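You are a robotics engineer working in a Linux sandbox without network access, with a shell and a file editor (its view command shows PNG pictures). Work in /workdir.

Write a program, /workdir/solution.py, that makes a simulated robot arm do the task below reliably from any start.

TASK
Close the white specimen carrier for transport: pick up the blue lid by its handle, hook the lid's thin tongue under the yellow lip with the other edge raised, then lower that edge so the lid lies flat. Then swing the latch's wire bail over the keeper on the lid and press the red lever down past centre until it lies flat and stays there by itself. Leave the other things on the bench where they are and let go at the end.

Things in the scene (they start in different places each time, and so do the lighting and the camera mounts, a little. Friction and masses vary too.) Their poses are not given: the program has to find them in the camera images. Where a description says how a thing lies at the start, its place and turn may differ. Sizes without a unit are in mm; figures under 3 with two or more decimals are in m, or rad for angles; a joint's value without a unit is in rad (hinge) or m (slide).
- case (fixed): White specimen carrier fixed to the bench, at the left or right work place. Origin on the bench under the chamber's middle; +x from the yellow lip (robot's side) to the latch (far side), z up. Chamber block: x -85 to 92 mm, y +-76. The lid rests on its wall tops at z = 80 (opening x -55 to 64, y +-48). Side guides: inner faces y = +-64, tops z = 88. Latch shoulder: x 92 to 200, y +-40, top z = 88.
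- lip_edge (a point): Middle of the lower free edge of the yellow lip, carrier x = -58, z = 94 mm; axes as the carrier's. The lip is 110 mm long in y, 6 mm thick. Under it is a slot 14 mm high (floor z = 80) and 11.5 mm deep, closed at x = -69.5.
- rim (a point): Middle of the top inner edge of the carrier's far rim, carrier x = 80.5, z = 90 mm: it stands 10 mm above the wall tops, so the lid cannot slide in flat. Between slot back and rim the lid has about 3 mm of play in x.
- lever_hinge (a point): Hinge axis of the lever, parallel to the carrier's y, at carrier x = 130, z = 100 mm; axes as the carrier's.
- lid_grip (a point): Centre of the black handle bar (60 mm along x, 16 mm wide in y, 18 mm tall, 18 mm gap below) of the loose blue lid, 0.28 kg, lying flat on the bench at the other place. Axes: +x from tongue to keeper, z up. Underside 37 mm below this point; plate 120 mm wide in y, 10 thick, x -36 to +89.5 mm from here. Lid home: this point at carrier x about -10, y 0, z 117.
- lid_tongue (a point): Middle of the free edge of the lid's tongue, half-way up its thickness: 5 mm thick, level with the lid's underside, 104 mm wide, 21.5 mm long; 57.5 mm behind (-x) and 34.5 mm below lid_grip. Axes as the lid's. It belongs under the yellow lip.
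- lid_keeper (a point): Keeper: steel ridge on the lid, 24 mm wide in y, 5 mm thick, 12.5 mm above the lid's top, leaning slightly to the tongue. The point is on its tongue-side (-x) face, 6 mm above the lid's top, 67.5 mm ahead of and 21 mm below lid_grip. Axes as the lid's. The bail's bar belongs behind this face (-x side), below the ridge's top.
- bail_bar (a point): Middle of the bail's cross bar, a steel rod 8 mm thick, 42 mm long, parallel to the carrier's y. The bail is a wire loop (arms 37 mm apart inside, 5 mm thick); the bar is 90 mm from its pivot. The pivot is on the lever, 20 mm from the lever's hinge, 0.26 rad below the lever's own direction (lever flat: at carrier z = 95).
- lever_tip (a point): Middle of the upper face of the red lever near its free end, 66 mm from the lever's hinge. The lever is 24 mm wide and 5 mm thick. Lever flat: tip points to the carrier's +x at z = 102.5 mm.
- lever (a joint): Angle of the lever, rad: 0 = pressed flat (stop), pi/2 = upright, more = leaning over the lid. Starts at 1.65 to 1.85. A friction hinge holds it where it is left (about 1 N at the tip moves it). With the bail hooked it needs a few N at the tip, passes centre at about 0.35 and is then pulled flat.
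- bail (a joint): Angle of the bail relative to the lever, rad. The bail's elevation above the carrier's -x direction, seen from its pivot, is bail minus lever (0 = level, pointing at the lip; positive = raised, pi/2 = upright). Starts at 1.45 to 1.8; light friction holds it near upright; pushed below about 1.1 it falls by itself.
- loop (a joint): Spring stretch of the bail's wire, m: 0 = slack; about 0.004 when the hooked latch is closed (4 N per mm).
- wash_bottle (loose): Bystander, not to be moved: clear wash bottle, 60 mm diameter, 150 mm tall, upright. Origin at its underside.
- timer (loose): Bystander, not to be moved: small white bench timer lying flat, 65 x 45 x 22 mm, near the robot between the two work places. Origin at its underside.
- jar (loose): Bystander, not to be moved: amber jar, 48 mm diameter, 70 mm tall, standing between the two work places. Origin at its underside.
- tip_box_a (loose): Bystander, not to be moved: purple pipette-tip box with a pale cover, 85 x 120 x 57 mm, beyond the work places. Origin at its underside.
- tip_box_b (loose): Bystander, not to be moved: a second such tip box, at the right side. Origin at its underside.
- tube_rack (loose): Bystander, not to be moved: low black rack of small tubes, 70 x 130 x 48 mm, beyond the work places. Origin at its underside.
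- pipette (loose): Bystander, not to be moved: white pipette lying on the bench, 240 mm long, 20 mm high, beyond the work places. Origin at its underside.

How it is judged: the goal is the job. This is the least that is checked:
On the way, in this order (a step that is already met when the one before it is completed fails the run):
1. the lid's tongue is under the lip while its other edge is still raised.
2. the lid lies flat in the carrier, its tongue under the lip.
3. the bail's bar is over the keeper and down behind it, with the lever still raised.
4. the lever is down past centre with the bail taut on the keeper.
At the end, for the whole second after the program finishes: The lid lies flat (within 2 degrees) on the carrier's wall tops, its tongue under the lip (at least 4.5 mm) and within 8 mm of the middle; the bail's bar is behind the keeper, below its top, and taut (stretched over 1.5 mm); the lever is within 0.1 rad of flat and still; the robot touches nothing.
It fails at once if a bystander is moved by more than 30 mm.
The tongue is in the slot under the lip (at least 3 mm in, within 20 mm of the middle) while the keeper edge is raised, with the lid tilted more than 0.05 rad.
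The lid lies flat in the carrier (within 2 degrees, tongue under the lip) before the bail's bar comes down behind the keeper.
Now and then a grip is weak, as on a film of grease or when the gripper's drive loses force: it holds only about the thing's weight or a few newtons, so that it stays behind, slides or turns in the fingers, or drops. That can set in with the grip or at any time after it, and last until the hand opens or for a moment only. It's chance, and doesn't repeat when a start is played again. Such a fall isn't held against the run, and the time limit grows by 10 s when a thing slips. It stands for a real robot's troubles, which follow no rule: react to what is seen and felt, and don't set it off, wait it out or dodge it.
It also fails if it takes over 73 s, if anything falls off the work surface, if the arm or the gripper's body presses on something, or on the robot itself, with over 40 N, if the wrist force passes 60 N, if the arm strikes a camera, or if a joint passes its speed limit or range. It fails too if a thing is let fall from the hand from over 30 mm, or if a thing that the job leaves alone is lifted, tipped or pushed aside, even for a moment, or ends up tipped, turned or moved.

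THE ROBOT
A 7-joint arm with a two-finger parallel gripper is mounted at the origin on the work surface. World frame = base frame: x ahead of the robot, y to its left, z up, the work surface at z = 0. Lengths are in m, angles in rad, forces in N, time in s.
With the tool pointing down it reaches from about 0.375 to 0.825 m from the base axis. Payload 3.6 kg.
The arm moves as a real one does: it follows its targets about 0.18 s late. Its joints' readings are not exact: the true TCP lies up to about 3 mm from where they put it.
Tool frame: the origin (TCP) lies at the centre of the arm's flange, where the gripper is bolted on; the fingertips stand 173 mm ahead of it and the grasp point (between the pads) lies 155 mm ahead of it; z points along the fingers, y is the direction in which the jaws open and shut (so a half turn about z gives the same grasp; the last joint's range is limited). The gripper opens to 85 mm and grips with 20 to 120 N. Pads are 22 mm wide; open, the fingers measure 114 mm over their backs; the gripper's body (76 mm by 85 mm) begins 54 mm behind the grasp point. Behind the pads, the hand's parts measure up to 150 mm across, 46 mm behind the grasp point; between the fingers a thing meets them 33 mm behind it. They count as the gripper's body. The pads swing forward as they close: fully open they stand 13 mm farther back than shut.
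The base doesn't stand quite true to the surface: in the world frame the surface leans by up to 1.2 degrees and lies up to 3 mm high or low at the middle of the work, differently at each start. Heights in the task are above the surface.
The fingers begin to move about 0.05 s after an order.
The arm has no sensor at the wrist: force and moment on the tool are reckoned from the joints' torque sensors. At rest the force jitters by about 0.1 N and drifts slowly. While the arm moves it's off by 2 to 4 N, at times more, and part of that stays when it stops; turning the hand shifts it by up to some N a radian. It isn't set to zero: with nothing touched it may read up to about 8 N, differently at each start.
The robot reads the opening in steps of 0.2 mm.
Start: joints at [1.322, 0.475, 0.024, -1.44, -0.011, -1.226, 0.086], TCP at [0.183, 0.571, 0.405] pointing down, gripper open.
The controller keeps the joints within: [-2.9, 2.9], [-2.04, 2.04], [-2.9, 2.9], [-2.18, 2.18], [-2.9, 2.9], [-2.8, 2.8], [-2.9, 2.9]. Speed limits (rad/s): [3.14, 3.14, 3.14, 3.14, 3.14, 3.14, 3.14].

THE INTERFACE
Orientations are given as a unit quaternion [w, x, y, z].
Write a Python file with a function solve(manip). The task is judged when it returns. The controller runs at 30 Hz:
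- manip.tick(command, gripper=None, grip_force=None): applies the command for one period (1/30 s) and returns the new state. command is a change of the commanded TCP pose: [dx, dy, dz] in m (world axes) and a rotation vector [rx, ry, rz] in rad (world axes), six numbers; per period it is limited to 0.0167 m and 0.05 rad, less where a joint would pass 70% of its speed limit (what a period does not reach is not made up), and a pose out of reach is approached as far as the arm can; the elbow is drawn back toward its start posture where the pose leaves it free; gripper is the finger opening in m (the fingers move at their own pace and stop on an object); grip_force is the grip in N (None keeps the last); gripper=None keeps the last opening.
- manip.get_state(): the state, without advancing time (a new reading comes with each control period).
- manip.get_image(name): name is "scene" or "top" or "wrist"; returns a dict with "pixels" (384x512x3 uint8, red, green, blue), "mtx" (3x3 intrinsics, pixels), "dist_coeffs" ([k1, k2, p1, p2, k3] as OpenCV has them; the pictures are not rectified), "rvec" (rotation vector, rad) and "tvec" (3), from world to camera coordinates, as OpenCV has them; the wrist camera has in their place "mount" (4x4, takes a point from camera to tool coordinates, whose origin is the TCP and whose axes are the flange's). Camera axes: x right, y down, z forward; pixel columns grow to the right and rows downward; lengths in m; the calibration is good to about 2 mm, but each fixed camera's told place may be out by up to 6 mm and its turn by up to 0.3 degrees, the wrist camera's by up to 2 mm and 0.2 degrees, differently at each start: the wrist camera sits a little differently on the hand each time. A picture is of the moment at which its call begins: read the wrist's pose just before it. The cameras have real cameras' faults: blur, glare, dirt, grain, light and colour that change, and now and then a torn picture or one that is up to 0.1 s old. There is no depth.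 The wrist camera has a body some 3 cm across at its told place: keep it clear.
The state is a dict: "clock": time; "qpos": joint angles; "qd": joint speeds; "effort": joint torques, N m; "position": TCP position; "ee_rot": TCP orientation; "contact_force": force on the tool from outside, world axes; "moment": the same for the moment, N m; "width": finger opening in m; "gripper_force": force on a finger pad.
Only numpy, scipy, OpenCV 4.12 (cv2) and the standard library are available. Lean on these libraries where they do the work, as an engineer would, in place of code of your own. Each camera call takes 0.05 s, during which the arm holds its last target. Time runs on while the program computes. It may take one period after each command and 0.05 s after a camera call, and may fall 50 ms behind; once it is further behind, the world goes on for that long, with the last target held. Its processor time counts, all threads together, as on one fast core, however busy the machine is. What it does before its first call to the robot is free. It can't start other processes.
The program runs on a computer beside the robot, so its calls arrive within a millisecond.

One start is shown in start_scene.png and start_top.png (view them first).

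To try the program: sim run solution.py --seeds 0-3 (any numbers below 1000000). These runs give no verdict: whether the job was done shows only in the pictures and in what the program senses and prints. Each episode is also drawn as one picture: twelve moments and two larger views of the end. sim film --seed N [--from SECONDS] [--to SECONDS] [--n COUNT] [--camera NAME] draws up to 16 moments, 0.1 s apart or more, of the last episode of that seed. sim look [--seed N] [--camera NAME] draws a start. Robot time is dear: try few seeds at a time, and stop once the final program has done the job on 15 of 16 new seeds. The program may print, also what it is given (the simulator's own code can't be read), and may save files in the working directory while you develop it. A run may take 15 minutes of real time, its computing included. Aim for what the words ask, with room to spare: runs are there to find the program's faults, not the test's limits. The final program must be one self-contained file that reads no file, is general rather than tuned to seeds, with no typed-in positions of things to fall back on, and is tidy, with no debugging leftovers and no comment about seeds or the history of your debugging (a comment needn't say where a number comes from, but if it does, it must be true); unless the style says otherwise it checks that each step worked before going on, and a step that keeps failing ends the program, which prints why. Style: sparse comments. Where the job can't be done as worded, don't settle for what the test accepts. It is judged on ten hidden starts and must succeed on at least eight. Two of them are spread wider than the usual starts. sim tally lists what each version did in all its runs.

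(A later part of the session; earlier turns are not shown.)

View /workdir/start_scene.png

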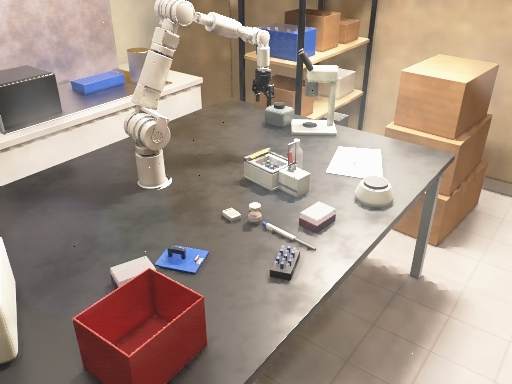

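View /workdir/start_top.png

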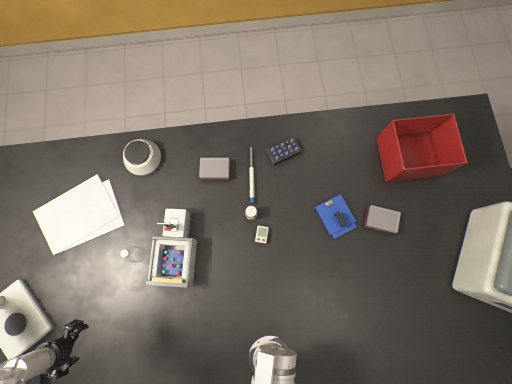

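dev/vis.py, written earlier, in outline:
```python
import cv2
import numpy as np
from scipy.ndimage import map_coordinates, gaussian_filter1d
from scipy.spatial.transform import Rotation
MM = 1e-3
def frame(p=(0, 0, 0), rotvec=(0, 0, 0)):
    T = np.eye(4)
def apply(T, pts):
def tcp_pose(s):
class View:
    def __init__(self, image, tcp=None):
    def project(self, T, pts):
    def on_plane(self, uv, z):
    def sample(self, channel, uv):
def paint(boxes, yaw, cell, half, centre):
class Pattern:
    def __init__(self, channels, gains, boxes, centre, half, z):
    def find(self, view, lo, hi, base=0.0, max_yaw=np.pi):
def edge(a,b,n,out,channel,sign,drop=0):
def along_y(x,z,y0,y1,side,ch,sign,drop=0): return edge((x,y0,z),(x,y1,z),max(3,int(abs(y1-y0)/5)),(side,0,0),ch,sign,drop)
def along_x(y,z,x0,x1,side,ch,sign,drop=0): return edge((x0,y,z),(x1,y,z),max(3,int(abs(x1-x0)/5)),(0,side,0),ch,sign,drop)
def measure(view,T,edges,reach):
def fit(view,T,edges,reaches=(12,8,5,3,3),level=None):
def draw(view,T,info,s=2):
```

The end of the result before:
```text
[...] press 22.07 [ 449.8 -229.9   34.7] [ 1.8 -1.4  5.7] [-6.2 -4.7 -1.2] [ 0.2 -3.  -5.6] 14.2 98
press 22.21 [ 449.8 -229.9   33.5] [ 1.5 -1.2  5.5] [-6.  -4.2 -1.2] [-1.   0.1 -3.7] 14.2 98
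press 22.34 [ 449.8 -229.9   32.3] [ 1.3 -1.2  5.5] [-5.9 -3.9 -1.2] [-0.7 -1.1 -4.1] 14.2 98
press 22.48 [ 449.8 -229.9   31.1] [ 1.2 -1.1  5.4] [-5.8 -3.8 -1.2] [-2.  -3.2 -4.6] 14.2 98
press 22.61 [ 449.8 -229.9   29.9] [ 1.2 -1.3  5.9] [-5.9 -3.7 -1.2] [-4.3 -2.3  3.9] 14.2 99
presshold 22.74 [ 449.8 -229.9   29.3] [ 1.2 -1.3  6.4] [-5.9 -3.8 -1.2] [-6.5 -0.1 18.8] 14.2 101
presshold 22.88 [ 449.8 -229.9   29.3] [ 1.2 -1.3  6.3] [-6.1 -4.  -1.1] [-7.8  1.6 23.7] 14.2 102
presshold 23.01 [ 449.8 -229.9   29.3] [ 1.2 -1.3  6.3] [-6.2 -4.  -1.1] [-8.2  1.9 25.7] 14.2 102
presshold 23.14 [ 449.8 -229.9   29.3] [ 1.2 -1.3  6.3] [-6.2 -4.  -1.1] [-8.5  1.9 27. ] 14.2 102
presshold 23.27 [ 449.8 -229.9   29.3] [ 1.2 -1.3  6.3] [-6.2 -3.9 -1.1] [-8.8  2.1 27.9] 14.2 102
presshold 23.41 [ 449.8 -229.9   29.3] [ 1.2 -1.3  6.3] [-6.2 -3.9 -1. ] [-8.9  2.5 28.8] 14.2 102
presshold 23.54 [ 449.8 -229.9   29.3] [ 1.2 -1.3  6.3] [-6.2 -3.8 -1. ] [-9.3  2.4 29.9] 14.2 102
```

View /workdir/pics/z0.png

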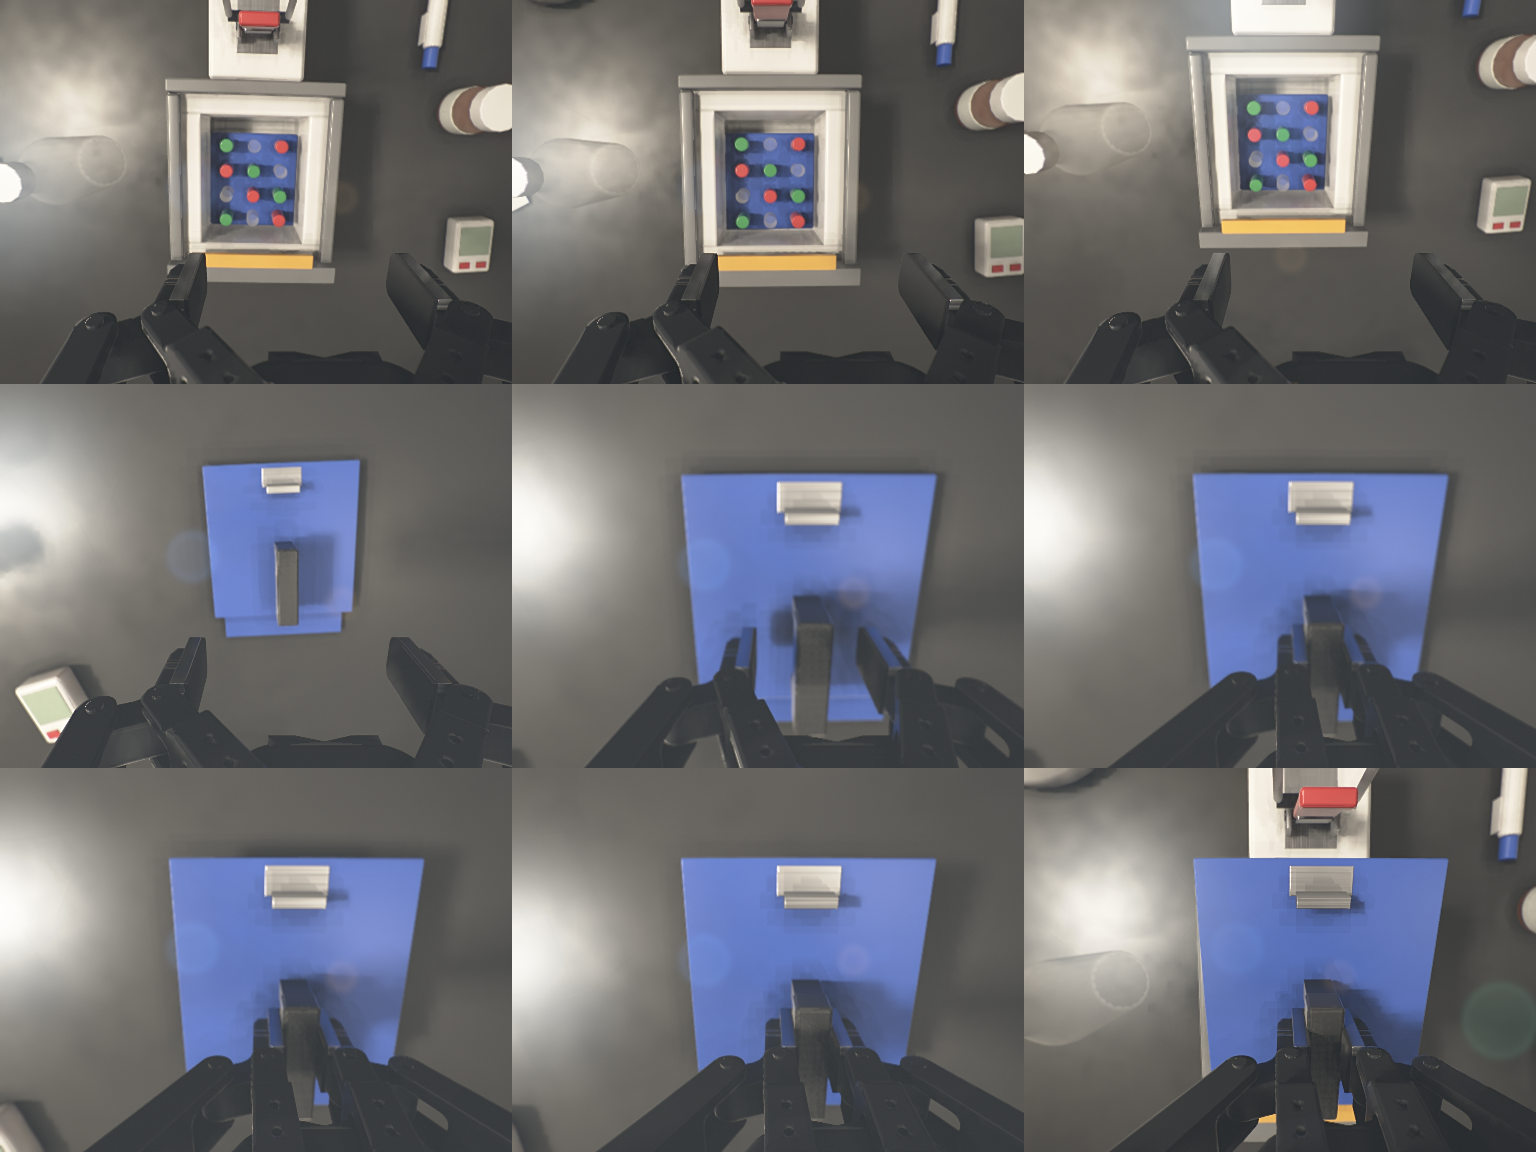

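```bash
cd /workdir; cat > dev/k.py <<'E'
import sys; sys.path.insert(0,'dev')
from vis import *
import pickle,glob
d=pickle.load(open(sorted(glob.glob('data/p2*'))[-1],'rb'))
A=[];b=[]
for _,_,s in d['log'][::5]:
    R=np.eye(3); cols=[R[:,2]]
    for i,(q,ax) in enumerate(zip(s['qpos'],[(0,0,1),(0,1,0),(0,0,1),(0,-1,0),(0,0,1),(0,-1,0),(0,0,1)])):
        R=R@cv2.Rodrigues(np.array(ax)*q*1.)[0]
        if i in(1,3,5): cols.append(R[:,2])
    A.append(np.array(cols).T); b.append(s['position'])
A=np.vstack(A);b=np.concatenate(b);x=np.linalg.lstsq(A,b)[0];print(x,abs(A@x-b).max())
E
python3 dev/k.py
cat > solution.py <<'E'
"""Close the specimen carrier: hook the lid in, swing the bail over and press the lever flat.

Poses are 4x4 matrices in metres; the dimensions of the parts are written in millimetres.
"""
from collections import deque, namedtuple

import cv2
import numpy as np
from scipy.ndimage import convolve1d
from scipy.spatial.transform import Rotation

cv2.setNumThreads(1)
inv = np.linalg.inv

MM = 1e-3
RATE = 30
GRASP_DEPTH, TIP_DEPTH, PAD_HALF_WIDTH = 155, 173, 11
GRIP_X = 15  # along the handle, close to the lid's centre of mass
JAW_OPEN, GRIP_FORCE = 0.05, 90
LID_TRIES, LATCH_TRIES = 5, 3

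# Carrier frame
FLOOR_Z, LIP_X, LIP_Z, SLOT_BACK_X = 80, -58, 94, -69.5
HINGE_X, HINGE_Z = 130, 100
ENTRY_X, ENTRY_Z, HOVER_Z, TILT = -50, 83, 112, 0.17  # of the tongue's lower edge
HAND_LEAN = -0.25
PRESS_RADIUS = 57


class StepFailed(Exception):
    pass


class Slipped(StepFailed):
    pass


# ---------------------------------------------------------------- geometry

def frame(position=(0, 0, 0), turn=(0, 0, 0)):
    pose = np.eye(4)
    pose[:3, :3] = cv2.Rodrigues(np.array(turn, float))[0]
    pose[:3, 3] = position
    return pose


def at(x=0, y=0, z=0, pitch=0):
    return frame(np.array([x, y, z]) * MM, (0, pitch, 0))


def apply(pose, points):
    return np.asarray(points) @ pose[:3, :3].T + pose[:3, 3]


def difference(a, b):
    """Shift and turn, in world axes, that take pose b to pose a."""
    return np.r_[a[:3, 3] - b[:3, 3], Rotation.from_matrix(a[:3, :3] @ b[:3, :3].T).as_rotvec()]


def displaced(pose, delta):
    result = frame(turn=delta[3:]) @ pose
    result[:3, 3] = pose[:3, 3] + delta[:3]
    return result


def describe(pose):
    """x, y, z in mm, then roll, pitch and yaw."""
    return np.r_[pose[:3, 3] / MM, Rotation.from_matrix(pose[:3, :3]).as_euler("xyz")]


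def upright(pose):
    return frame(pose[:3, 3], (0, 0, describe(pose)[5]))


def at_height(pose, z):
    result = pose.copy()
    result[2, 3] = z
    return result


# The TCP as seen from frames with z up the fingers and x towards the wrist camera.
FROM_GRASP = at(z=GRASP_DEPTH) @ frame(turn=(np.pi, 0, 0))
FROM_TIP = at(z=TIP_DEPTH - GRASP_DEPTH) @ FROM_GRASP
FROM_TIP_EDGE = at(x=-PAD_HALF_WIDTH) @ FROM_TIP
TONGUE = at(-57.5, 0, -37)  # the tongue's lower edge in the lid frame
LID_HOME = at(-10, 0, 117)


# ---------------------------------------------------------------- vision

class View:
    """One picture with its camera model and colour channels."""

    def __init__(self, image, tcp=None):
        self.matrix, self.distortion, self.tcp = image["mtx"], image["dist_coeffs"], tcp
        self.pose = inv(frame(image["tvec"], image["rvec"])) if tcp is None else tcp @ image["mount"]
        r, g, b = cv2.split(cv2.GaussianBlur(image["pixels"].astype(np.float32), (0, 0), 0.8))
        self.channels = {"grey": (r + g + b) / 3, "blue": b - r, "yellow": (r + g) / 2 - b, "red": r - g}

    def project(self, pose, points):
        local = apply(inv(self.pose) @ pose, points).reshape(-1, 3)
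        local[:, :2] = np.clip(local[:, :2], -local[:, 2:], local[:, 2:])
        return cv2.projectPoints(local, np.zeros(3), np.zeros(3), self.matrix, self.distortion)[0][:, 0]

    def sample(self, channel, pixels):
        return cv2.remap(self.channels[channel], np.asarray(pixels, np.float32), None, cv2.INTER_LINEAR,
                         borderMode=cv2.BORDER_REPLICATE)


class Pattern:
    """A part's rough look from above, matched against a picture laid out on a level plane."""

    CELL = 4
    YAWS = np.radians(np.arange(-180, 180, 7.5))

    def __init__(self, gains, patches, centre, radius, height, max_yaw=np.pi):
        self.gains, self.origin, self.margin = gains, at(-centre, 0, -height), radius // self.CELL
        size = 2 * self.margin + 1
        axis = (np.arange(3 * size) - (3 * size - 1) / 2) * self.CELL / 3
        u, v = np.meshgrid(axis, axis, indexing="ij")
        self.templates = []
        for yaw in self.YAWS[abs(self.YAWS) <= max_yaw]:
            x, y = np.cos(yaw) * u + np.sin(yaw) * v + centre, np.cos(yaw) * v - np.sin(yaw) * u
            canvas = np.zeros(u.shape + (len(gains),), np.float32)
            for x0, x1, half_width, colour in patches:
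                canvas[(x > x0) & (x < x1) & (abs(y) < half_width)] = colour
            self.templates.append((yaw, cv2.resize(canvas, (size, size), interpolation=cv2.INTER_AREA)))

    def find(self, view, middle, span, z):
        """Best match on the plane at height z within span of middle: pose and score."""
        cell, n = self.CELL * MM, self.margin
        xs, ys = (np.arange(m - s - n * cell, m + s + n * cell, cell) for m, s in zip(middle, span))
        grid = np.stack(np.meshgrid(xs, ys, [z], indexing="ij"), -1)
        pixels = view.project(np.eye(4), grid).reshape(len(xs), len(ys), 2)
        plan = cv2.merge([gain * np.maximum(view.sample(name, pixels), 0) for name, gain in self.gains.items()])
        # Dither keeps blank regions from scoring in the normalised correlation.
        plan += np.random.default_rng(0).normal(0, 0.03 * plan.max(), plan.shape).astype(np.float32)
        matches = []
        for yaw, template in self.templates:
            _, score, _, (j, i) = cv2.minMaxLoc(cv2.matchTemplate(plan, template, cv2.TM_CCOEFF_NORMED))
            matches.append((score, xs[i + n], ys[j + n], yaw))
        score, x, y, yaw = max(matches)
        return frame((x, y, z), (0, 0, yaw)) @ self.origin, score


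CARRIER_PATTERN = Pattern(
    {"grey": 1, "blue": 1.5, "yellow": 2},
    [(-85, 92, 76, (0.5, 0, 0)), (-69, 80, 64, (0.8, 0, 0)), (-50, 64, 44, (0.3, 0, 0)),
     (-35, 50, 34, (0.3, 0.5, 0)), (-70, -57, 55, (0.7, 0, 1)), (92, 200, 40, (0.8, 0, 0)),
     (112, 165, 16, (0.4, 0, 0))],
    centre=50, radius=165, height=88, max_yaw=1.4)
LID_PATTERN = Pattern(
    {"blue": 1}, [(-36, 89.5, 60, 1), (-57.5, -36, 52, 1), (-30, 30, 8, 0), (67, 85, 13, 0)],
    centre=16, radius=104, height=-27)

# An upper edge of a part. Outwards across it the channel changes with the given sign (0: either way).
# Where the face below it is in view, the outline lies lower by that face's height.
Edge = namedtuple("Edge", "points outward channel sign face")


def edge(start, end, outward, channel, sign, face):
    count = max(3, int(np.linalg.norm(np.subtract(end, start)) / 5))
    return Edge(np.linspace(start, end, count) * MM, np.array(outward, float), channel, sign, face * MM)


def cross_edge(x, z, half_width, side, channel, sign, face=0):
    return [edge((x, -half_width, z), (x, half_width, z), (side, 0, 0), channel, sign, face)]


def side_edges(y, z, x0, x1, side, channel, sign, face=0):
    return [edge((x0, s * y, z), (x1, s * y, z), (0, s * side, 0), channel, sign, face) for s in (1, -1)]


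CARRIER_EDGES = (
    cross_edge(-58, 100, 50, 1, "yellow", -1) + cross_edge(-70, 100, 50, -1, "yellow", -1)
    + side_edges(55, 100, -67, -60, 1, "yellow", -1) + cross_edge(-85, 100, 70, -1, "grey", 0)
    + cross_edge(80.5, 90, 58, -1, "grey", 1, 10) + cross_edge(64, 80, 44, -1, "grey", -1)
    + side_edges(48, 80, -40, 60, -1, "grey", -1) + side_edges(76, 88, -50, 72, 1, "grey", 0)
    + side_edges(40, 88, 98, 125, 1, "grey", -1))
HELD_LID_EDGES = cross_edge(89.5, -27, 56, 1, "blue", -1, 10) + side_edges(60, -27, 0, 86, 1, "blue", -1, 10)
LID_EDGES = (
    cross_edge(89.5, -27, 56, 1, "blue", -1, 10) + side_edges(60, -27, -32, 86, 1, "blue", -1, 10)
    + cross_edge(-57.5, -32, 48, -1, "blue", -1, 5) + side_edges(52, -32, -55, -44, 1, "blue", -1, 5)
    + side_edges(8, 9, -26, 26, 1, "blue", 1, 18))


def match_edges(view, pose, edges, reach):
    """For each model point in view: the point, its normal in the picture, the edge pixel, its contrast."""
    eye = apply(inv(pose), view.pose[:3, 3])
    steps = np.arange(-reach - 1, reach + 1.1, 0.5)
    found = []
    for e in edges:
        points = e.points - (0, 0, e.face * ((eye - e.points[0]) @ e.outward > 0))
        pixels, outside = np.split(view.project(pose, np.vstack([points, points + e.outward * MM])), 2)
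        along = (pixels[-1] - pixels[0]) / (np.linalg.norm(pixels[-1] - pixels[0]) + 1e-9)
        normal = np.array([along[1], -along[0]])
        normal *= np.sign((outside - pixels).sum(0) @ normal)
        lines = pixels[:, None] + steps[:, None] * normal
        slope = np.gradient(sum(view.sample(e.channel, lines + k * along) for k in (-1.5, 0, 1.5)), axis=1)
        slope = slope * e.sign if e.sign else abs(slope)
        peak = 1 + np.argmax(slope[:, 1:-1] * np.exp(-0.5 * (steps[1:-1] / reach) ** 2), axis=1)
        a, b, c = (slope[np.arange(len(peak)), peak + k] for k in (-1, 0, 1))
        offset = steps[peak] + 0.5 * np.clip(0.5 * (a - c) / np.minimum(a - 2 * b + c, -1e-6), -1, 1)
        seen = (pixels > 4).all(1) & (pixels < np.array(view.channels["grey"].shape[::-1]) - 5).all(1)
        columns = points, np.tile(normal, (len(points), 1)), pixels + offset[:, None] * normal, b
        found.append([column[seen] for column in columns])
    return [np.concatenate(column) for column in zip(*found)]


def fit_edges(view, pose, edges, reaches=(12, 8, 5, 3, 3), hold_tilt=(0, 0)):
    """Refine a pose by robust Gauss-Newton steps; also returns the share of model points that agree.

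    hold_tilt weighs keeping the roll and the pitch of the starting pose.
    """
    start, prior = pose, np.diag([0, 0, 0, *hold_tilt, 0])
    total = sum(len(e.points) for e in edges)
    for reach in reaches:
        points, normals, targets, contrast = match_edges(view, pose, edges, reach)
        if len(points) < total / 2:
            return start, 0.0
        trust = np.clip(contrast / max(0.5 * np.median(contrast), 0.8), 0, 1) ** 2
        for _ in range(3):
            nudged = [points] + [apply(frame(d[:3], d[3:]), points) for d in 1e-4 * np.eye(6)]
            pixels = view.project(pose, np.vstack(nudged)).reshape(7, -1, 2)
            residual = ((targets - pixels[0]) * normals).sum(1)
            jacobian = ((pixels[1:] - pixels[0]) * normals).sum(2) / 1e-4
            weighted = jacobian * trust / (1 + (4 * residual / reach) ** 2) ** 2
            hessian = weighted @ jacobian.T + prior + np.diag([1e4] * 3 + [100] * 3)
            step = np.linalg.solve(hessian, weighted @ residual + prior @ difference(inv(pose) @ start, np.eye(4)))
            pose = pose @ frame(step[:3], step[3:])
    return pose, float(np.sum((abs(residual) < 1.5) & (trust > 0.3)) / total)


# ---------------------------------------------------------------- arm

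class Arm:
    """Smooth Cartesian moves on top of the incremental interface."""

    LAG_TICKS = 5

    def __init__(self, manip):
        self.manip = manip
        self.state = manip.get_state()
        self.goal = self.sent = self.tcp
        self.goals = deque([self.goal] * 15, maxlen=15)
        self.forces = deque([self.state["contact_force"]], maxlen=8)
        self.trim, self.trim_count = np.zeros(6), 4
        self.holding = False

    @property
    def tcp(self):
        return frame(self.state["position"], Rotation.from_quat(self.state["ee_rot"], scalar_first=True).as_rotvec())

    def tick(self, goal, **grip):
        target = displaced(goal, self.trim)
        self.state = self.manip.tick(difference(target, self.sent), **grip)
        self.goal, self.sent = goal, target
        self.goals.append(goal)
        self.forces.append(self.state["contact_force"])
        # While the arm is slow, learn the steady offset between its commands and its readings.
        recent = difference(goal, self.goals[0])
        if np.linalg.norm(recent[:3]) < 0.008 and np.linalg.norm(recent[3:]) < 0.02:
            self.trim_count = min(self.trim_count + 1, 50)
            self.trim += difference(self.goals[-1 - self.LAG_TICKS], self.tcp) / self.trim_count
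        if self.holding and self.state["width"] < 0.008:
            raise Slipped("the lid fell out of the fingers")

    def wait(self, seconds):
        for _ in range(round(seconds * RATE)):
            self.tick(self.goal)

    def settle(self, tolerance=1.0, timeout=1.3):
        calm = 0
        for _ in range(round(timeout * RATE)):
            self.tick(self.goal)
            error = difference(self.goal @ inv(FROM_GRASP), self.tcp @ inv(FROM_GRASP))
            calm = calm + 1 if np.linalg.norm(error[:3]) < tolerance * MM else 0
            if calm >= 5:
                return

    def move(self, *poses, speed=0.35, spin=0.9, blend=0.45, about=FROM_GRASP, guard=None, along=None):
        """Pass through the TCP poses, straight for the point `about`, with rounded corners.

        With a guard (N) the move stops at a contact, optionally only one met `along` a direction,
        and returns True.
        """
        start = self.goal @ inv(about)
        knots = np.array([np.zeros(6)] + [difference(pose @ inv(about), start) for pose in poses])
        legs = np.diff(knots, axis=0)
        spans = np.maximum(np.linalg.norm(legs[:, :3], axis=1) / speed, np.linalg.norm(legs[:, 3:], axis=1) / spin)
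        times = np.r_[0, np.cumsum(spans + 1e-6)]
        half = round(blend * RATE / 2)
        clock = np.arange(1 - half, times[-1] * RATE + half + 1) / RATE
        path = np.column_stack([np.interp(clock, times, column) for column in knots.T])
        window = np.hanning(2 * half + 3)[1:-1]
        path = convolve1d(path, window / window.sum(), axis=0, mode="nearest")
        if guard:
            path = np.vstack([path] + [path[-1]] * self.LAG_TICKS)
        unloaded = np.mean(self.forces, axis=0)
        for delta in path:
            self.tick(displaced(start, delta) @ about)
            load = (self.forces[-1] + self.forces[-2]) / 2 - unloaded
            if guard and (np.linalg.norm(load) > 2 * guard if along is not None else np.linalg.norm(load) > guard) \
                    or guard and along is not None and -load @ along > guard:
                self.tick(self.tcp)
                return True
        return False

    def grip(self, opening, force=GRIP_FORCE, wait=True):
        self.holding = False
        self.tick(self.goal, gripper=opening, grip_force=force)
        widths = deque(maxlen=5)
        for _ in range(RATE if wait else 0):
            self.tick(self.goal)
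            widths.append(self.state["width"])
            if len(widths) == widths.maxlen and np.ptp(widths) < 0.0005:
                break

    def look(self):
        self.state = self.manip.get_state()
        return View(self.manip.get_image("wrist"), self.tcp)
E
```

```text
[0.44348387 0.3950755  0.43846553 0.22609508] 0.04730979934897292
```

```bash
cd /workdir; python3 - <<'E'
s=open('solution.py').read()
s=s.replace('''            if guard and (np.linalg.norm(load) > 2 * guard if along is not None else np.linalg.norm(load) > guard) \\
                    or guard and along is not None and -load @ along > guard:
                self.tick(self.tcp)
                return True
''','''            if guard and (np.linalg.norm(load) > guard or -load @ along > TOUCH_FORCE):
                self.tick(self.tcp)
                return True
''').replace("guard=None, along=None):","guard=None, along=(0, 0, 0)):").replace('''        With a guard (N) the move stops at a contact, optionally only one met `along` a direction,
        and returns True.''','''        A guarded move stops and returns True at a load of `guard` N, or at a light touch met
        in the direction `along`.''').replace("LID_TRIES, LATCH","TOUCH_FORCE, BUMP_FORCE = 6, 14\nLID_TRIES, LATCH")
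s+='''

# ---------------------------------------------------------------- the job

class Job:
    WORK_MIDDLE, WORK_SPAN = (0.55, 0.0), (0.3, 0.55)
    SURVEY_HEIGHT = 0.235

    def __init__(self, manip):
        self.manip, self.arm = manip, Arm(manip)
        self.carrier = None
        self.held = self.first_held = None  # the lid in the TCP frame
        self.rest = None  # where the TCP can set the lid down

    def run(self):
        self.carrier = self.spot(CARRIER_PATTERN, 0.088, "carrier")
        lid = self.spot(LID_PATTERN, 0.01, "lid")
        self.survey_carrier()
        self.fit_lid(lid)
        self.swing_bail()
        self.close_lever()

    def note(self, text):
        print(f"{self.arm.state['clock']:5.1f} s  {text}")

    def in_carrier(self, pose):
        return describe(inv(self.carrier) @ pose)

    # Finding things

    def spot(self, pattern, z, name):
        for _ in range(4):
            pose, score = pattern.find(View(self.manip.get_image("top")), self.WORK_MIDDLE, self.WORK_SPAN, z)
            if score > 0.5:
                return pose
        raise StepFailed(f"the top camera does not show the {name}")

    def measure(self, fit, tolerance, failure):
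        """Mean of the first two good wrist-camera fits that agree, which rejects torn or stale pictures."""
        poses = []
        for _ in range(5):
            pose, quality = fit(self.arm.look())
            DBG('fit',describe(pose),quality)
            if quality > 0.55:
                for other in poses:
                    gap = difference(other, pose)
                    if np.linalg.norm(gap[:3]) < tolerance * MM and np.linalg.norm(gap[3:]) < tolerance / 70:
                        return displaced(pose, gap / 2)
                poses.append(pose)
            self.arm.tick(self.arm.goal)
        raise failure

    def travel(self, pose):
        """Go to a pose above everything, keeping clear of the base on long ways."""
        here = self.arm.goal
        via = [at_height(here, pose[2, 3])] if here[2, 3] < pose[2, 3] - 0.03 else []
        middle = displaced(at_height(here, pose[2, 3]), difference(pose, at_height(here, pose[2, 3])) / 2)
        middle[:2, 3] *= max(1, 0.45 / np.linalg.norm(middle[:2, 3]))
        self.arm.move(*via, middle, pose, speed=0.42, spin=1.1, blend=0.55)
        self.arm.settle()

    def survey_carrier(self):
        def fit(view):
            rough, _ = CARRIER_PATTERN.find(view, apply(self.carrier, (0.05, 0, 0))[:2], (0.04, 0.04), 0.088)
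            return fit_edges(view, rough, CARRIER_EDGES, hold_tilt=(1e4, 1e4))

        for height in (230, 250, 215):
            self.travel(self.carrier @ at(-30, -18, height) @ FROM_GRASP)
            try:
                self.carrier = self.measure(fit, 1.2, StepFailed("the carrier's edges do not fit"))
                return
            except StepFailed as failure:
                self.note(failure)
        raise StepFailed("the carrier could not be measured")

    def survey_lid(self, near):
        """The lid may lie on the bench, on the carrier or aslant on something."""
        def fit(view):
            best = near, 0.0
            for z in (0.01, 0.095, 0.05):
                rough, _ = LID_PATTERN.find(view, near[:2, 3], (0.15, 0.15), self.carrier[2, 3] + z)
                best = max(best, fit_edges(view, rough, LID_EDGES, (20, 14, 8, 5, 3, 3)), key=lambda f: f[1])
                if best[1] > 0.8:
                    break
            return best

        self.travel(at_height(upright(near), self.carrier[2, 3] + self.SURVEY_HEIGHT) @ at(-10) @ FROM_GRASP)
        return self.measure(fit, 4, StepFailed("the lid is not in the wrist camera's view"))

    def search_lid(self, near):
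        try:
            return self.survey_lid(near)
        except StepFailed as failure:
            self.note(failure)
        # Swing the arm out of the top camera's way.
        side = -np.sign(near[1, 3])
        self.travel(frame(turn=(0, 0, 0.6 * side)) @ at(480, 0, 260) @ FROM_GRASP)
        return self.survey_lid(self.spot(LID_PATTERN, 0.03, "lid"))

    # The lid

    def fit_lid(self, lid):
        for _ in range(LID_TRIES):
            lid = self.search_lid(lid)
            if self.is_seated(lid):
                return
            try:
                self.pick(lid)
                self.carry()
                self.hook()
                lid = self.release()
                if self.is_seated(lid):
                    return
                self.note("the lid is not seated")
            except StepFailed as failure:
                self.note(failure)
                lid = self.set_down()
        raise StepFailed("the lid could not be seated")

    def is_seated(self, lid):
        x, y, z, roll, pitch, yaw = describe(inv(self.carrier @ LID_HOME) @ lid)
        DBG('seat',np.array([x,y,z,roll,pitch,yaw]))
        return abs(x) < 4 and abs(y) < 6 and abs(z) < 4 and max(abs(roll), abs(pitch)) < 0.035 and abs(yaw) < 0.08

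    def check_hold(self):
        """Measure the lid in the hand anew; small shifts are taken into account, large ones are a slip."""
        def fit(view):
            pose, quality = fit_edges(view, view.tcp @ self.held, HELD_LID_EDGES, hold_tilt=(1e7, 0))
            return inv(view.tcp) @ pose, quality

        self.held = self.measure(fit, 0.8, Slipped("the lid is not where it was gripped"))
        shift = describe(inv(self.first_held) @ self.held)
        DBG('hold',shift)
        if np.linalg.norm(shift[:3]) > 6 or np.linalg.norm(shift[3:]) > 0.06:
            raise Slipped("the lid has slipped in the fingers")

    def pick(self, lid):
        arm = self.arm
        arm.grip(JAW_OPEN, wait=False)
        arm.move(lid @ at(GRIP_X - 20, 0, 75) @ FROM_GRASP, speed=0.25)
        arm.settle(1.5)
        lid = self.measure(lambda view: fit_edges(view, lid, LID_EDGES), 2, StepFailed("lost sight of the lid"))
        grasp = lid @ at(GRIP_X) @ FROM_GRASP
        arm.move(lid @ at(GRIP_X, 0, 45) @ FROM_GRASP, lid @ at(GRIP_X, 0, 25) @ FROM_GRASP, speed=0.15, blend=0.3)
        if arm.move(grasp, speed=0.05, blend=0.3, guard=BUMP_FORCE):
            raise StepFailed("the fingers met something on the way to the handle")
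        arm.settle()
        arm.grip(0)
        if not 0.011 < arm.state["width"] < 0.019:
            raise StepFailed("the fingers did not close on the handle")
        arm.holding, self.rest = True, grasp
        self.first_held = self.held = inv(grasp) @ lid
        self.check_hold()
        self.first_held = self.held
        self.back_out()
        if arm.move(displaced(arm.goal, np.array([0, 0, 0.025, 0, 0, 0])), speed=0.05, blend=0.3, guard=BUMP_FORCE):
            raise StepFailed("the lid is caught")
        self.check_hold()

    def tongue(self):
        return self.in_carrier(self.arm.tcp @ self.held @ TONGUE)

    def move_tongue(self, *poses, **options):
        """Move the tongue's lower edge through poses in the carrier frame."""
        about = inv(self.held @ TONGUE)
        return self.arm.move(*(self.carrier @ pose @ about for pose in poses), about=about, **options)

    def back_out(self):
        """Draw a tongue that is partly under the lip out of the slot, so that the lid can be lifted."""
        x, y, z, _, _, yaw = self.tongue()
        depth = LIP_X + 5 - (x - 52 * abs(np.sin(yaw)))
        if 0 < depth < 22 and abs(y) < 30 and FLOOR_Z - 6 < z < LIP_Z:
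            self.move_tongue(frame((x * MM, y * MM, 0), (0, 0, yaw)) @ at(z=z + 2, pitch=-TILT), speed=0.02, spin=0.2,
                             guard=BUMP_FORCE)
            self.move_tongue(at(depth) @ inv(self.carrier) @ self.arm.goal @ self.held @ TONGUE, speed=0.025,
                             guard=BUMP_FORCE)

    def carry(self):
        """Bring the lid over the carrier from the side, clear of the upright latch."""
        tongue = inv(self.carrier) @ self.arm.goal @ self.held @ TONGUE
        y = tongue[1, 3] / MM
        raised = at_height(upright(tongue), max(tongue[2, 3], (HOVER_Z + 6) * MM))
        via = [at(ENTRY_X - 25, np.sign(y) * 150, HOVER_Z + 4)] if abs(y) > 150 else []
        self.move_tongue(raised, *via, at(ENTRY_X - 10, 0, HOVER_Z + 2, -TILT), at(ENTRY_X, 0, HOVER_Z, -TILT),
                         speed=0.28 if via else 0.08, spin=0.7, blend=0.55)
        self.rest = self.carrier @ at(ENTRY_X - 2, 0, FLOOR_Z - 2, -0.08) @ inv(self.held @ TONGUE)
        self.arm.settle()
        self.check_hold()

    def hook(self):
        arm = self.arm
        forward, down = -self.carrier[:3, 0], -self.carrier[:3, 2]
        if self.move_tongue(at(ENTRY_X, 0, ENTRY_Z, -TILT), speed=0.028, blend=0.35, guard=BUMP_FORCE):
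            raise StepFailed("the lid met something on the way down to the slot")
        arm.settle(0.8)
        self.check_hold()
        for _ in range(3):
            touched = self.move_tongue(at(SLOT_BACK_X - 3.5, 0, ENTRY_Z, -TILT), speed=0.012, blend=0.25,
                                       guard=BUMP_FORCE, along=forward)
            x = self.in_carrier(arm.goal @ self.held @ TONGUE)[0]
            DBG('slide',touched,x,self.tongue())
            self.move_tongue(at(x + 1, 0, ENTRY_Z, -TILT), speed=0.02, blend=0.15)
            before = self.held
            self.check_hold()
            x += describe(inv(before @ TONGUE) @ self.held @ TONGUE)[0] + 1
            if x > SLOT_BACK_X + 4.5:
                self.note("the tongue stopped short of the slot's back")
                continue
            arm.settle(0.6, 0.5)
            bumped = self.move_tongue(at(x, 0, FLOOR_Z + 2), speed=0.02, spin=0.14, blend=0.3, guard=BUMP_FORCE)
            DBG('lower',bumped,self.tongue())
            if not bumped:
                self.move_tongue(at(x, 0, FLOOR_Z - 3.5), speed=0.007, blend=0.2, guard=BUMP_FORCE, along=down)
            _, _, z, _, pitch, _ = self.tongue()
            DBG('down',self.tongue())
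            if abs(pitch) < 0.035 and z < FLOOR_Z + 4:
                return
            self.note("the keeper edge caught on the way down")
            self.move_tongue(at(x + 2, 0, ENTRY_Z, -TILT), speed=0.02, spin=0.25, guard=BUMP_FORCE)
            arm.settle(0.8)
        raise StepFailed("the lid does not go in")

    def let_go(self):
        """Open the fingers and draw them straight back; returns about where the lid is."""
        self.arm.grip(JAW_OPEN)
        self.rest = None
        lid = self.arm.goal @ inv(FROM_GRASP) @ at(-GRIP_X)
        self.arm.move(self.arm.goal @ at(z=-30), speed=0.15, blend=0.2)
        return lid

    def set_down(self):
        self.arm.holding = False
        if self.rest is not None and self.arm.state["width"] > 0.008:
            rest = self.rest if self.rest[2, 3] < self.arm.goal[2, 3] - 0.012 else self.arm.goal
            self.arm.wait(0.2)
            self.arm.move(rest, speed=0.03, spin=0.2, blend=0.25, guard=BUMP_FORCE, along=(0, 0, -1))
        return self.let_go()

    def release(self):
        self.let_go()
        self.arm.grip(0, 40, wait=False)
        self.inspect()
        home = self.carrier @ LID_HOME
        return self.measure(lambda view: fit_edges(view, home, PLATE_EDGES, hold_tilt=(1e5, 0)), 2.5,
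                            StepFailed("the lid is not in the carrier"))

    # The latch

    def fingertip(self, x, z):
        return self.carrier @ at(x, 0, z, HAND_LEAN) @ FROM_TIP

    def inspect(self, *via):
        self.arm.move(*via, self.fingertip(20, 195), speed=0.22, about=FROM_TIP)
        self.arm.settle(1.5)

    def swing_bail(self):
        arm = self.arm
        arm.grip(0, 40, wait=False)
        arm.move(self.fingertip(60, 240), self.fingertip(190, 240), self.fingertip(190, 198), speed=0.22,
                 blend=0.35, about=FROM_TIP)
        arm.move(self.fingertip(120, 196), self.fingertip(75, 186), speed=0.1, blend=0.3, about=FROM_TIP, guard=20)
        self.inspect()
        arm.look()

    def close_lever(self):
        arm = self.arm

        def on_lever(angle, press=0):
            return self.carrier @ at(HINGE_X, 0, HINGE_Z, -angle) @ at(PRESS_RADIUS, 0, 2.5 - press, angle) \\
                @ at(pitch=HAND_LEAN * min(1, angle)) @ FROM_TIP_EDGE

        arm.move(on_lever(2.15), speed=0.15, about=FROM_TIP_EDGE)
        b = arm.move(*map(on_lever, np.linspace(2.15, 0.15, 21)), speed=0.045, blend=0.3, about=FROM_TIP_EDGE, guard=25)
        DBG('arc',b)
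        arm.settle(1, 0.4)
        b = arm.move(on_lever(0, 4), speed=0.01, blend=0.2, about=FROM_TIP_EDGE, guard=BUMP_FORCE, along=(0, 0, -1))
        DBG('press',b,self.in_carrier(arm.goal@inv(FROM_TIP_EDGE)))
        self.inspect(self.fingertip(170, 160))
        arm.look()


def solve(manip):
    job = Job(manip)
    try:
        job.run()
        job.note("done")
    except StepFailed as failure:
        job.note(f"stopped: {failure}")
'''
s=s.replace('''LID_EDGES = (
    cross_edge(89.5, -27, 56, 1, "blue", -1, 10) + side_edges(60, -27, -32, 86, 1, "blue", -1, 10)
    + cross_edge(-57.5, -32, 48, -1, "blue", -1, 5) + side_edges(52, -32, -55, -44, 1, "blue", -1, 5)
    + side_edges(8, 9, -26, 26, 1, "blue", 1, 18))''','''PLATE_EDGES = cross_edge(89.5, -27, 56, 1, "blue", -1) + side_edges(60, -27, -32, 86, 1, "blue", -1)
LID_EDGES = (
    cross_edge(89.5, -27, 56, 1, "blue", -1, 10) + side_edges(60, -27, -32, 86, 1, "blue", -1, 10)
    + cross_edge(-57.5, -32, 48, -1, "blue", -1, 5) + side_edges(52, -32, -55, -44, 1, "blue", -1, 5)
    + side_edges(8, 9, -26, 26, 1, "blue", 1, 18))''')
open('dev/work.py','w').write(s)
E
cat > dev/wrap.txt <<'E'

import pickle,time,traceback
np.set_printoptions(precision=3,suppress=True,linewidth=160)
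_R=[None]
def DBG(*a):
    r=_R[0]; r.ev.append((r.m.get_state()['clock'],a))
    if a[0]!='fit' or a[2]<.75: print('   %.1f'%r.m.get_state()['clock'],*a)
class Rec:
    def __init__(s,m): s.m=m; s.log=[]; s.ims=[]; s.ev=[]; s.job=None
    def get_state(s): return s.m.get_state()
    def tick(s,c,**k):
        k=FAULT(s,k); st=s.m.tick(c,**k); s.log.append((st,s.job.arm.goal)); return st
    def get_image(s,n):
        st=s.m.get_state(); im=s.m.get_image(n); s.ims.append((n,st,im)); return im
def FAULT(r,k): return k
_solve=solve; _init=Job.__init__
def _i(self,m): _init(self,m); m.job=self
Job.__init__=_i
def solve(m):
    r=_R[0]=Rec(m); f='/workdir/data/r_%d.pkl'%(time.time()*1000%1e9); print(f)
    try: _solve(r)
    finally: pickle.dump(dict(log=r.log,ims=r.ims,ev=r.ev,C=r.job.carrier),open(f,'wb'))
E
cat > dev/go.sh <<'E'
cd /workdir; cat dev/work.py dev/wrap.txt $2 > dev/run.py; sim run dev/run.py --seeds $1
E
bash dev/go.sh 3
```

```text
seed 3: ran (37.93 s, 0.17 s of it while the program computed)
  peaks (forces smoothed over 0.04 s; joint_speed as a share of its limit): {'wrist_N': 11.24, 'joint_speed': 0.4}
  printed:
    /workdir/data/r_213545682.pkl
       7.2 seat [-49.543 481.689 -77.711  -0.001   0.008  -0.305]
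       11.0 hold [ 1.286  0.815 -0.401  0.    -0.01  -0.002]
       12.1 hold [-0.167 -0.226 -0.396  0.     0.     0.   ]
       16.3 hold [-0.439 -0.143 -1.053  0.    -0.002 -0.   ]
       18.1 hold [-0.422 -0.103 -0.942  0.    -0.    -0.   ]
       20.5 slide True -69.2713117924536 [-69.283  -0.682  83.79   -0.003  -0.178   0.001]
       20.8 hold [-0.287 -0.057 -0.897  0.    -0.007 -0.002]
       23.0 lower False [-68.844  -0.745  82.248   0.      0.001   0.003]
       23.4 down [-68.786  -0.448  81.986   0.      0.003   0.001]
       25.5 seat [-0.638 -0.278  1.521 -0.    -0.009  0.003]
       33.6 arc False
       34.8 press True [185.937  -0.096 106.695   0.     -0.023  -0.   ]
     36.6 s  done
seed 3 drawn, picture: /workdir/pics/film_5_3.png
1 run
```

View /workdir/pics/film_5_3.png

```bash
cd /workdir; cat > dev/last.py <<'E'
import pickle,sys,cv2,numpy as np,glob,os
fs=sys.argv[1:]
rows=[]
for f in fs:
    d=pickle.load(open(f,'rb')); g=[i[2]['pixels'] for i in d['ims'][-3:]]
    rows.append(np.hstack([cv2.resize(np.clip(p[:300,140:400]*(220/np.percentile(p,98)),0,255).astype(np.uint8),None,fx=2.5,fy=2.5,interpolation=cv2.INTER_CUBIC) for p in g]))
cv2.imwrite('pics/z0.png',np.vstack(rows)[...,::-1])
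E
python3 dev/last.py data/r_213545682.pkl; sim film --seed 3 --from 26 --to 36 --n 16
```

View /workdir/pics/z0.png

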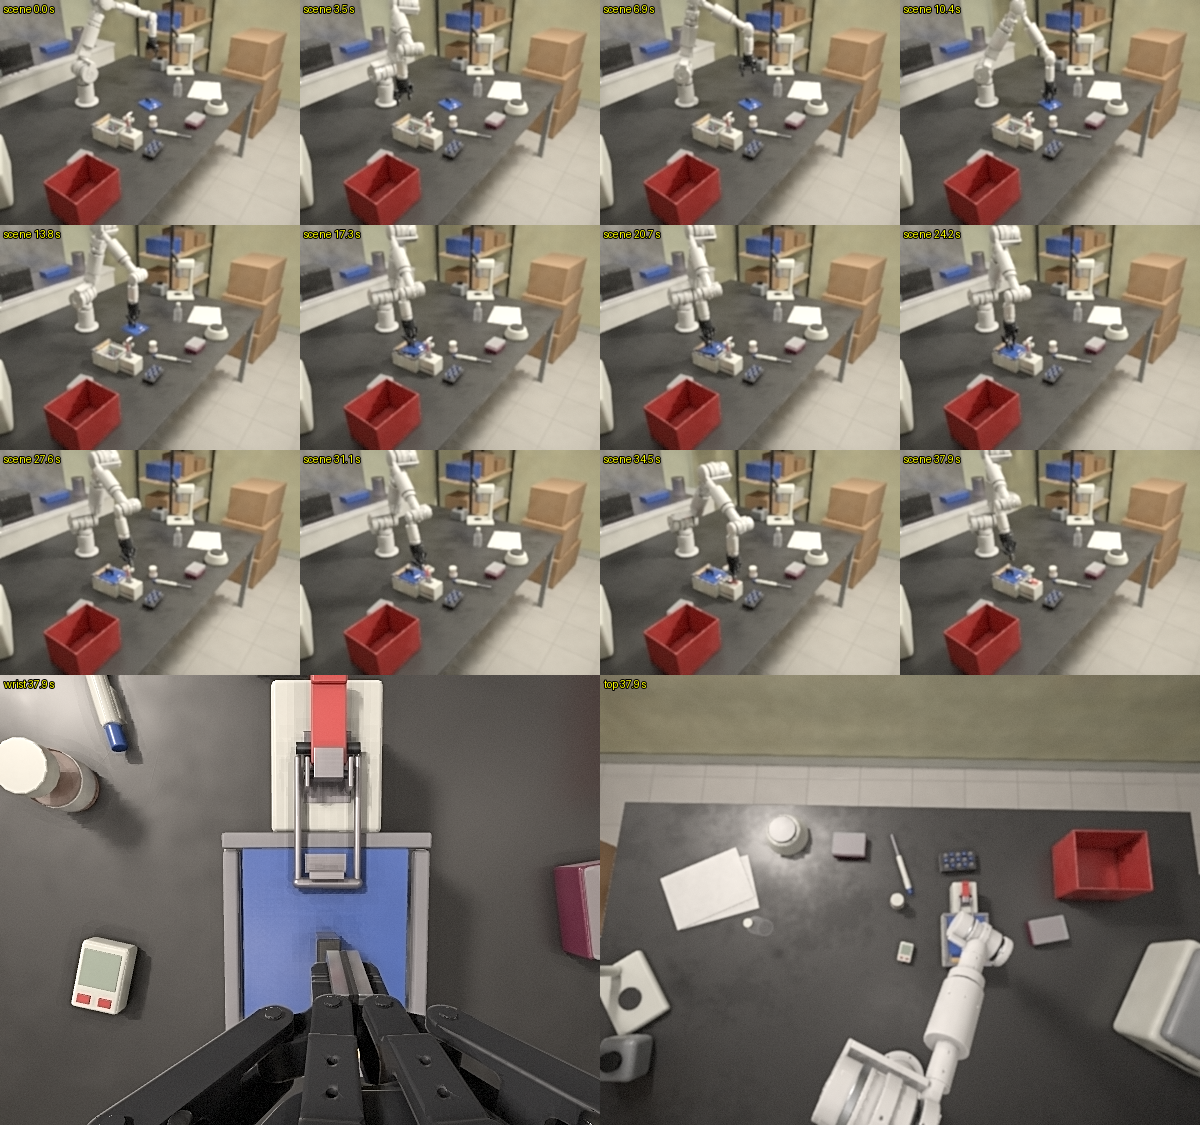

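```text
picture: /workdir/pics/part_0_3.png
```

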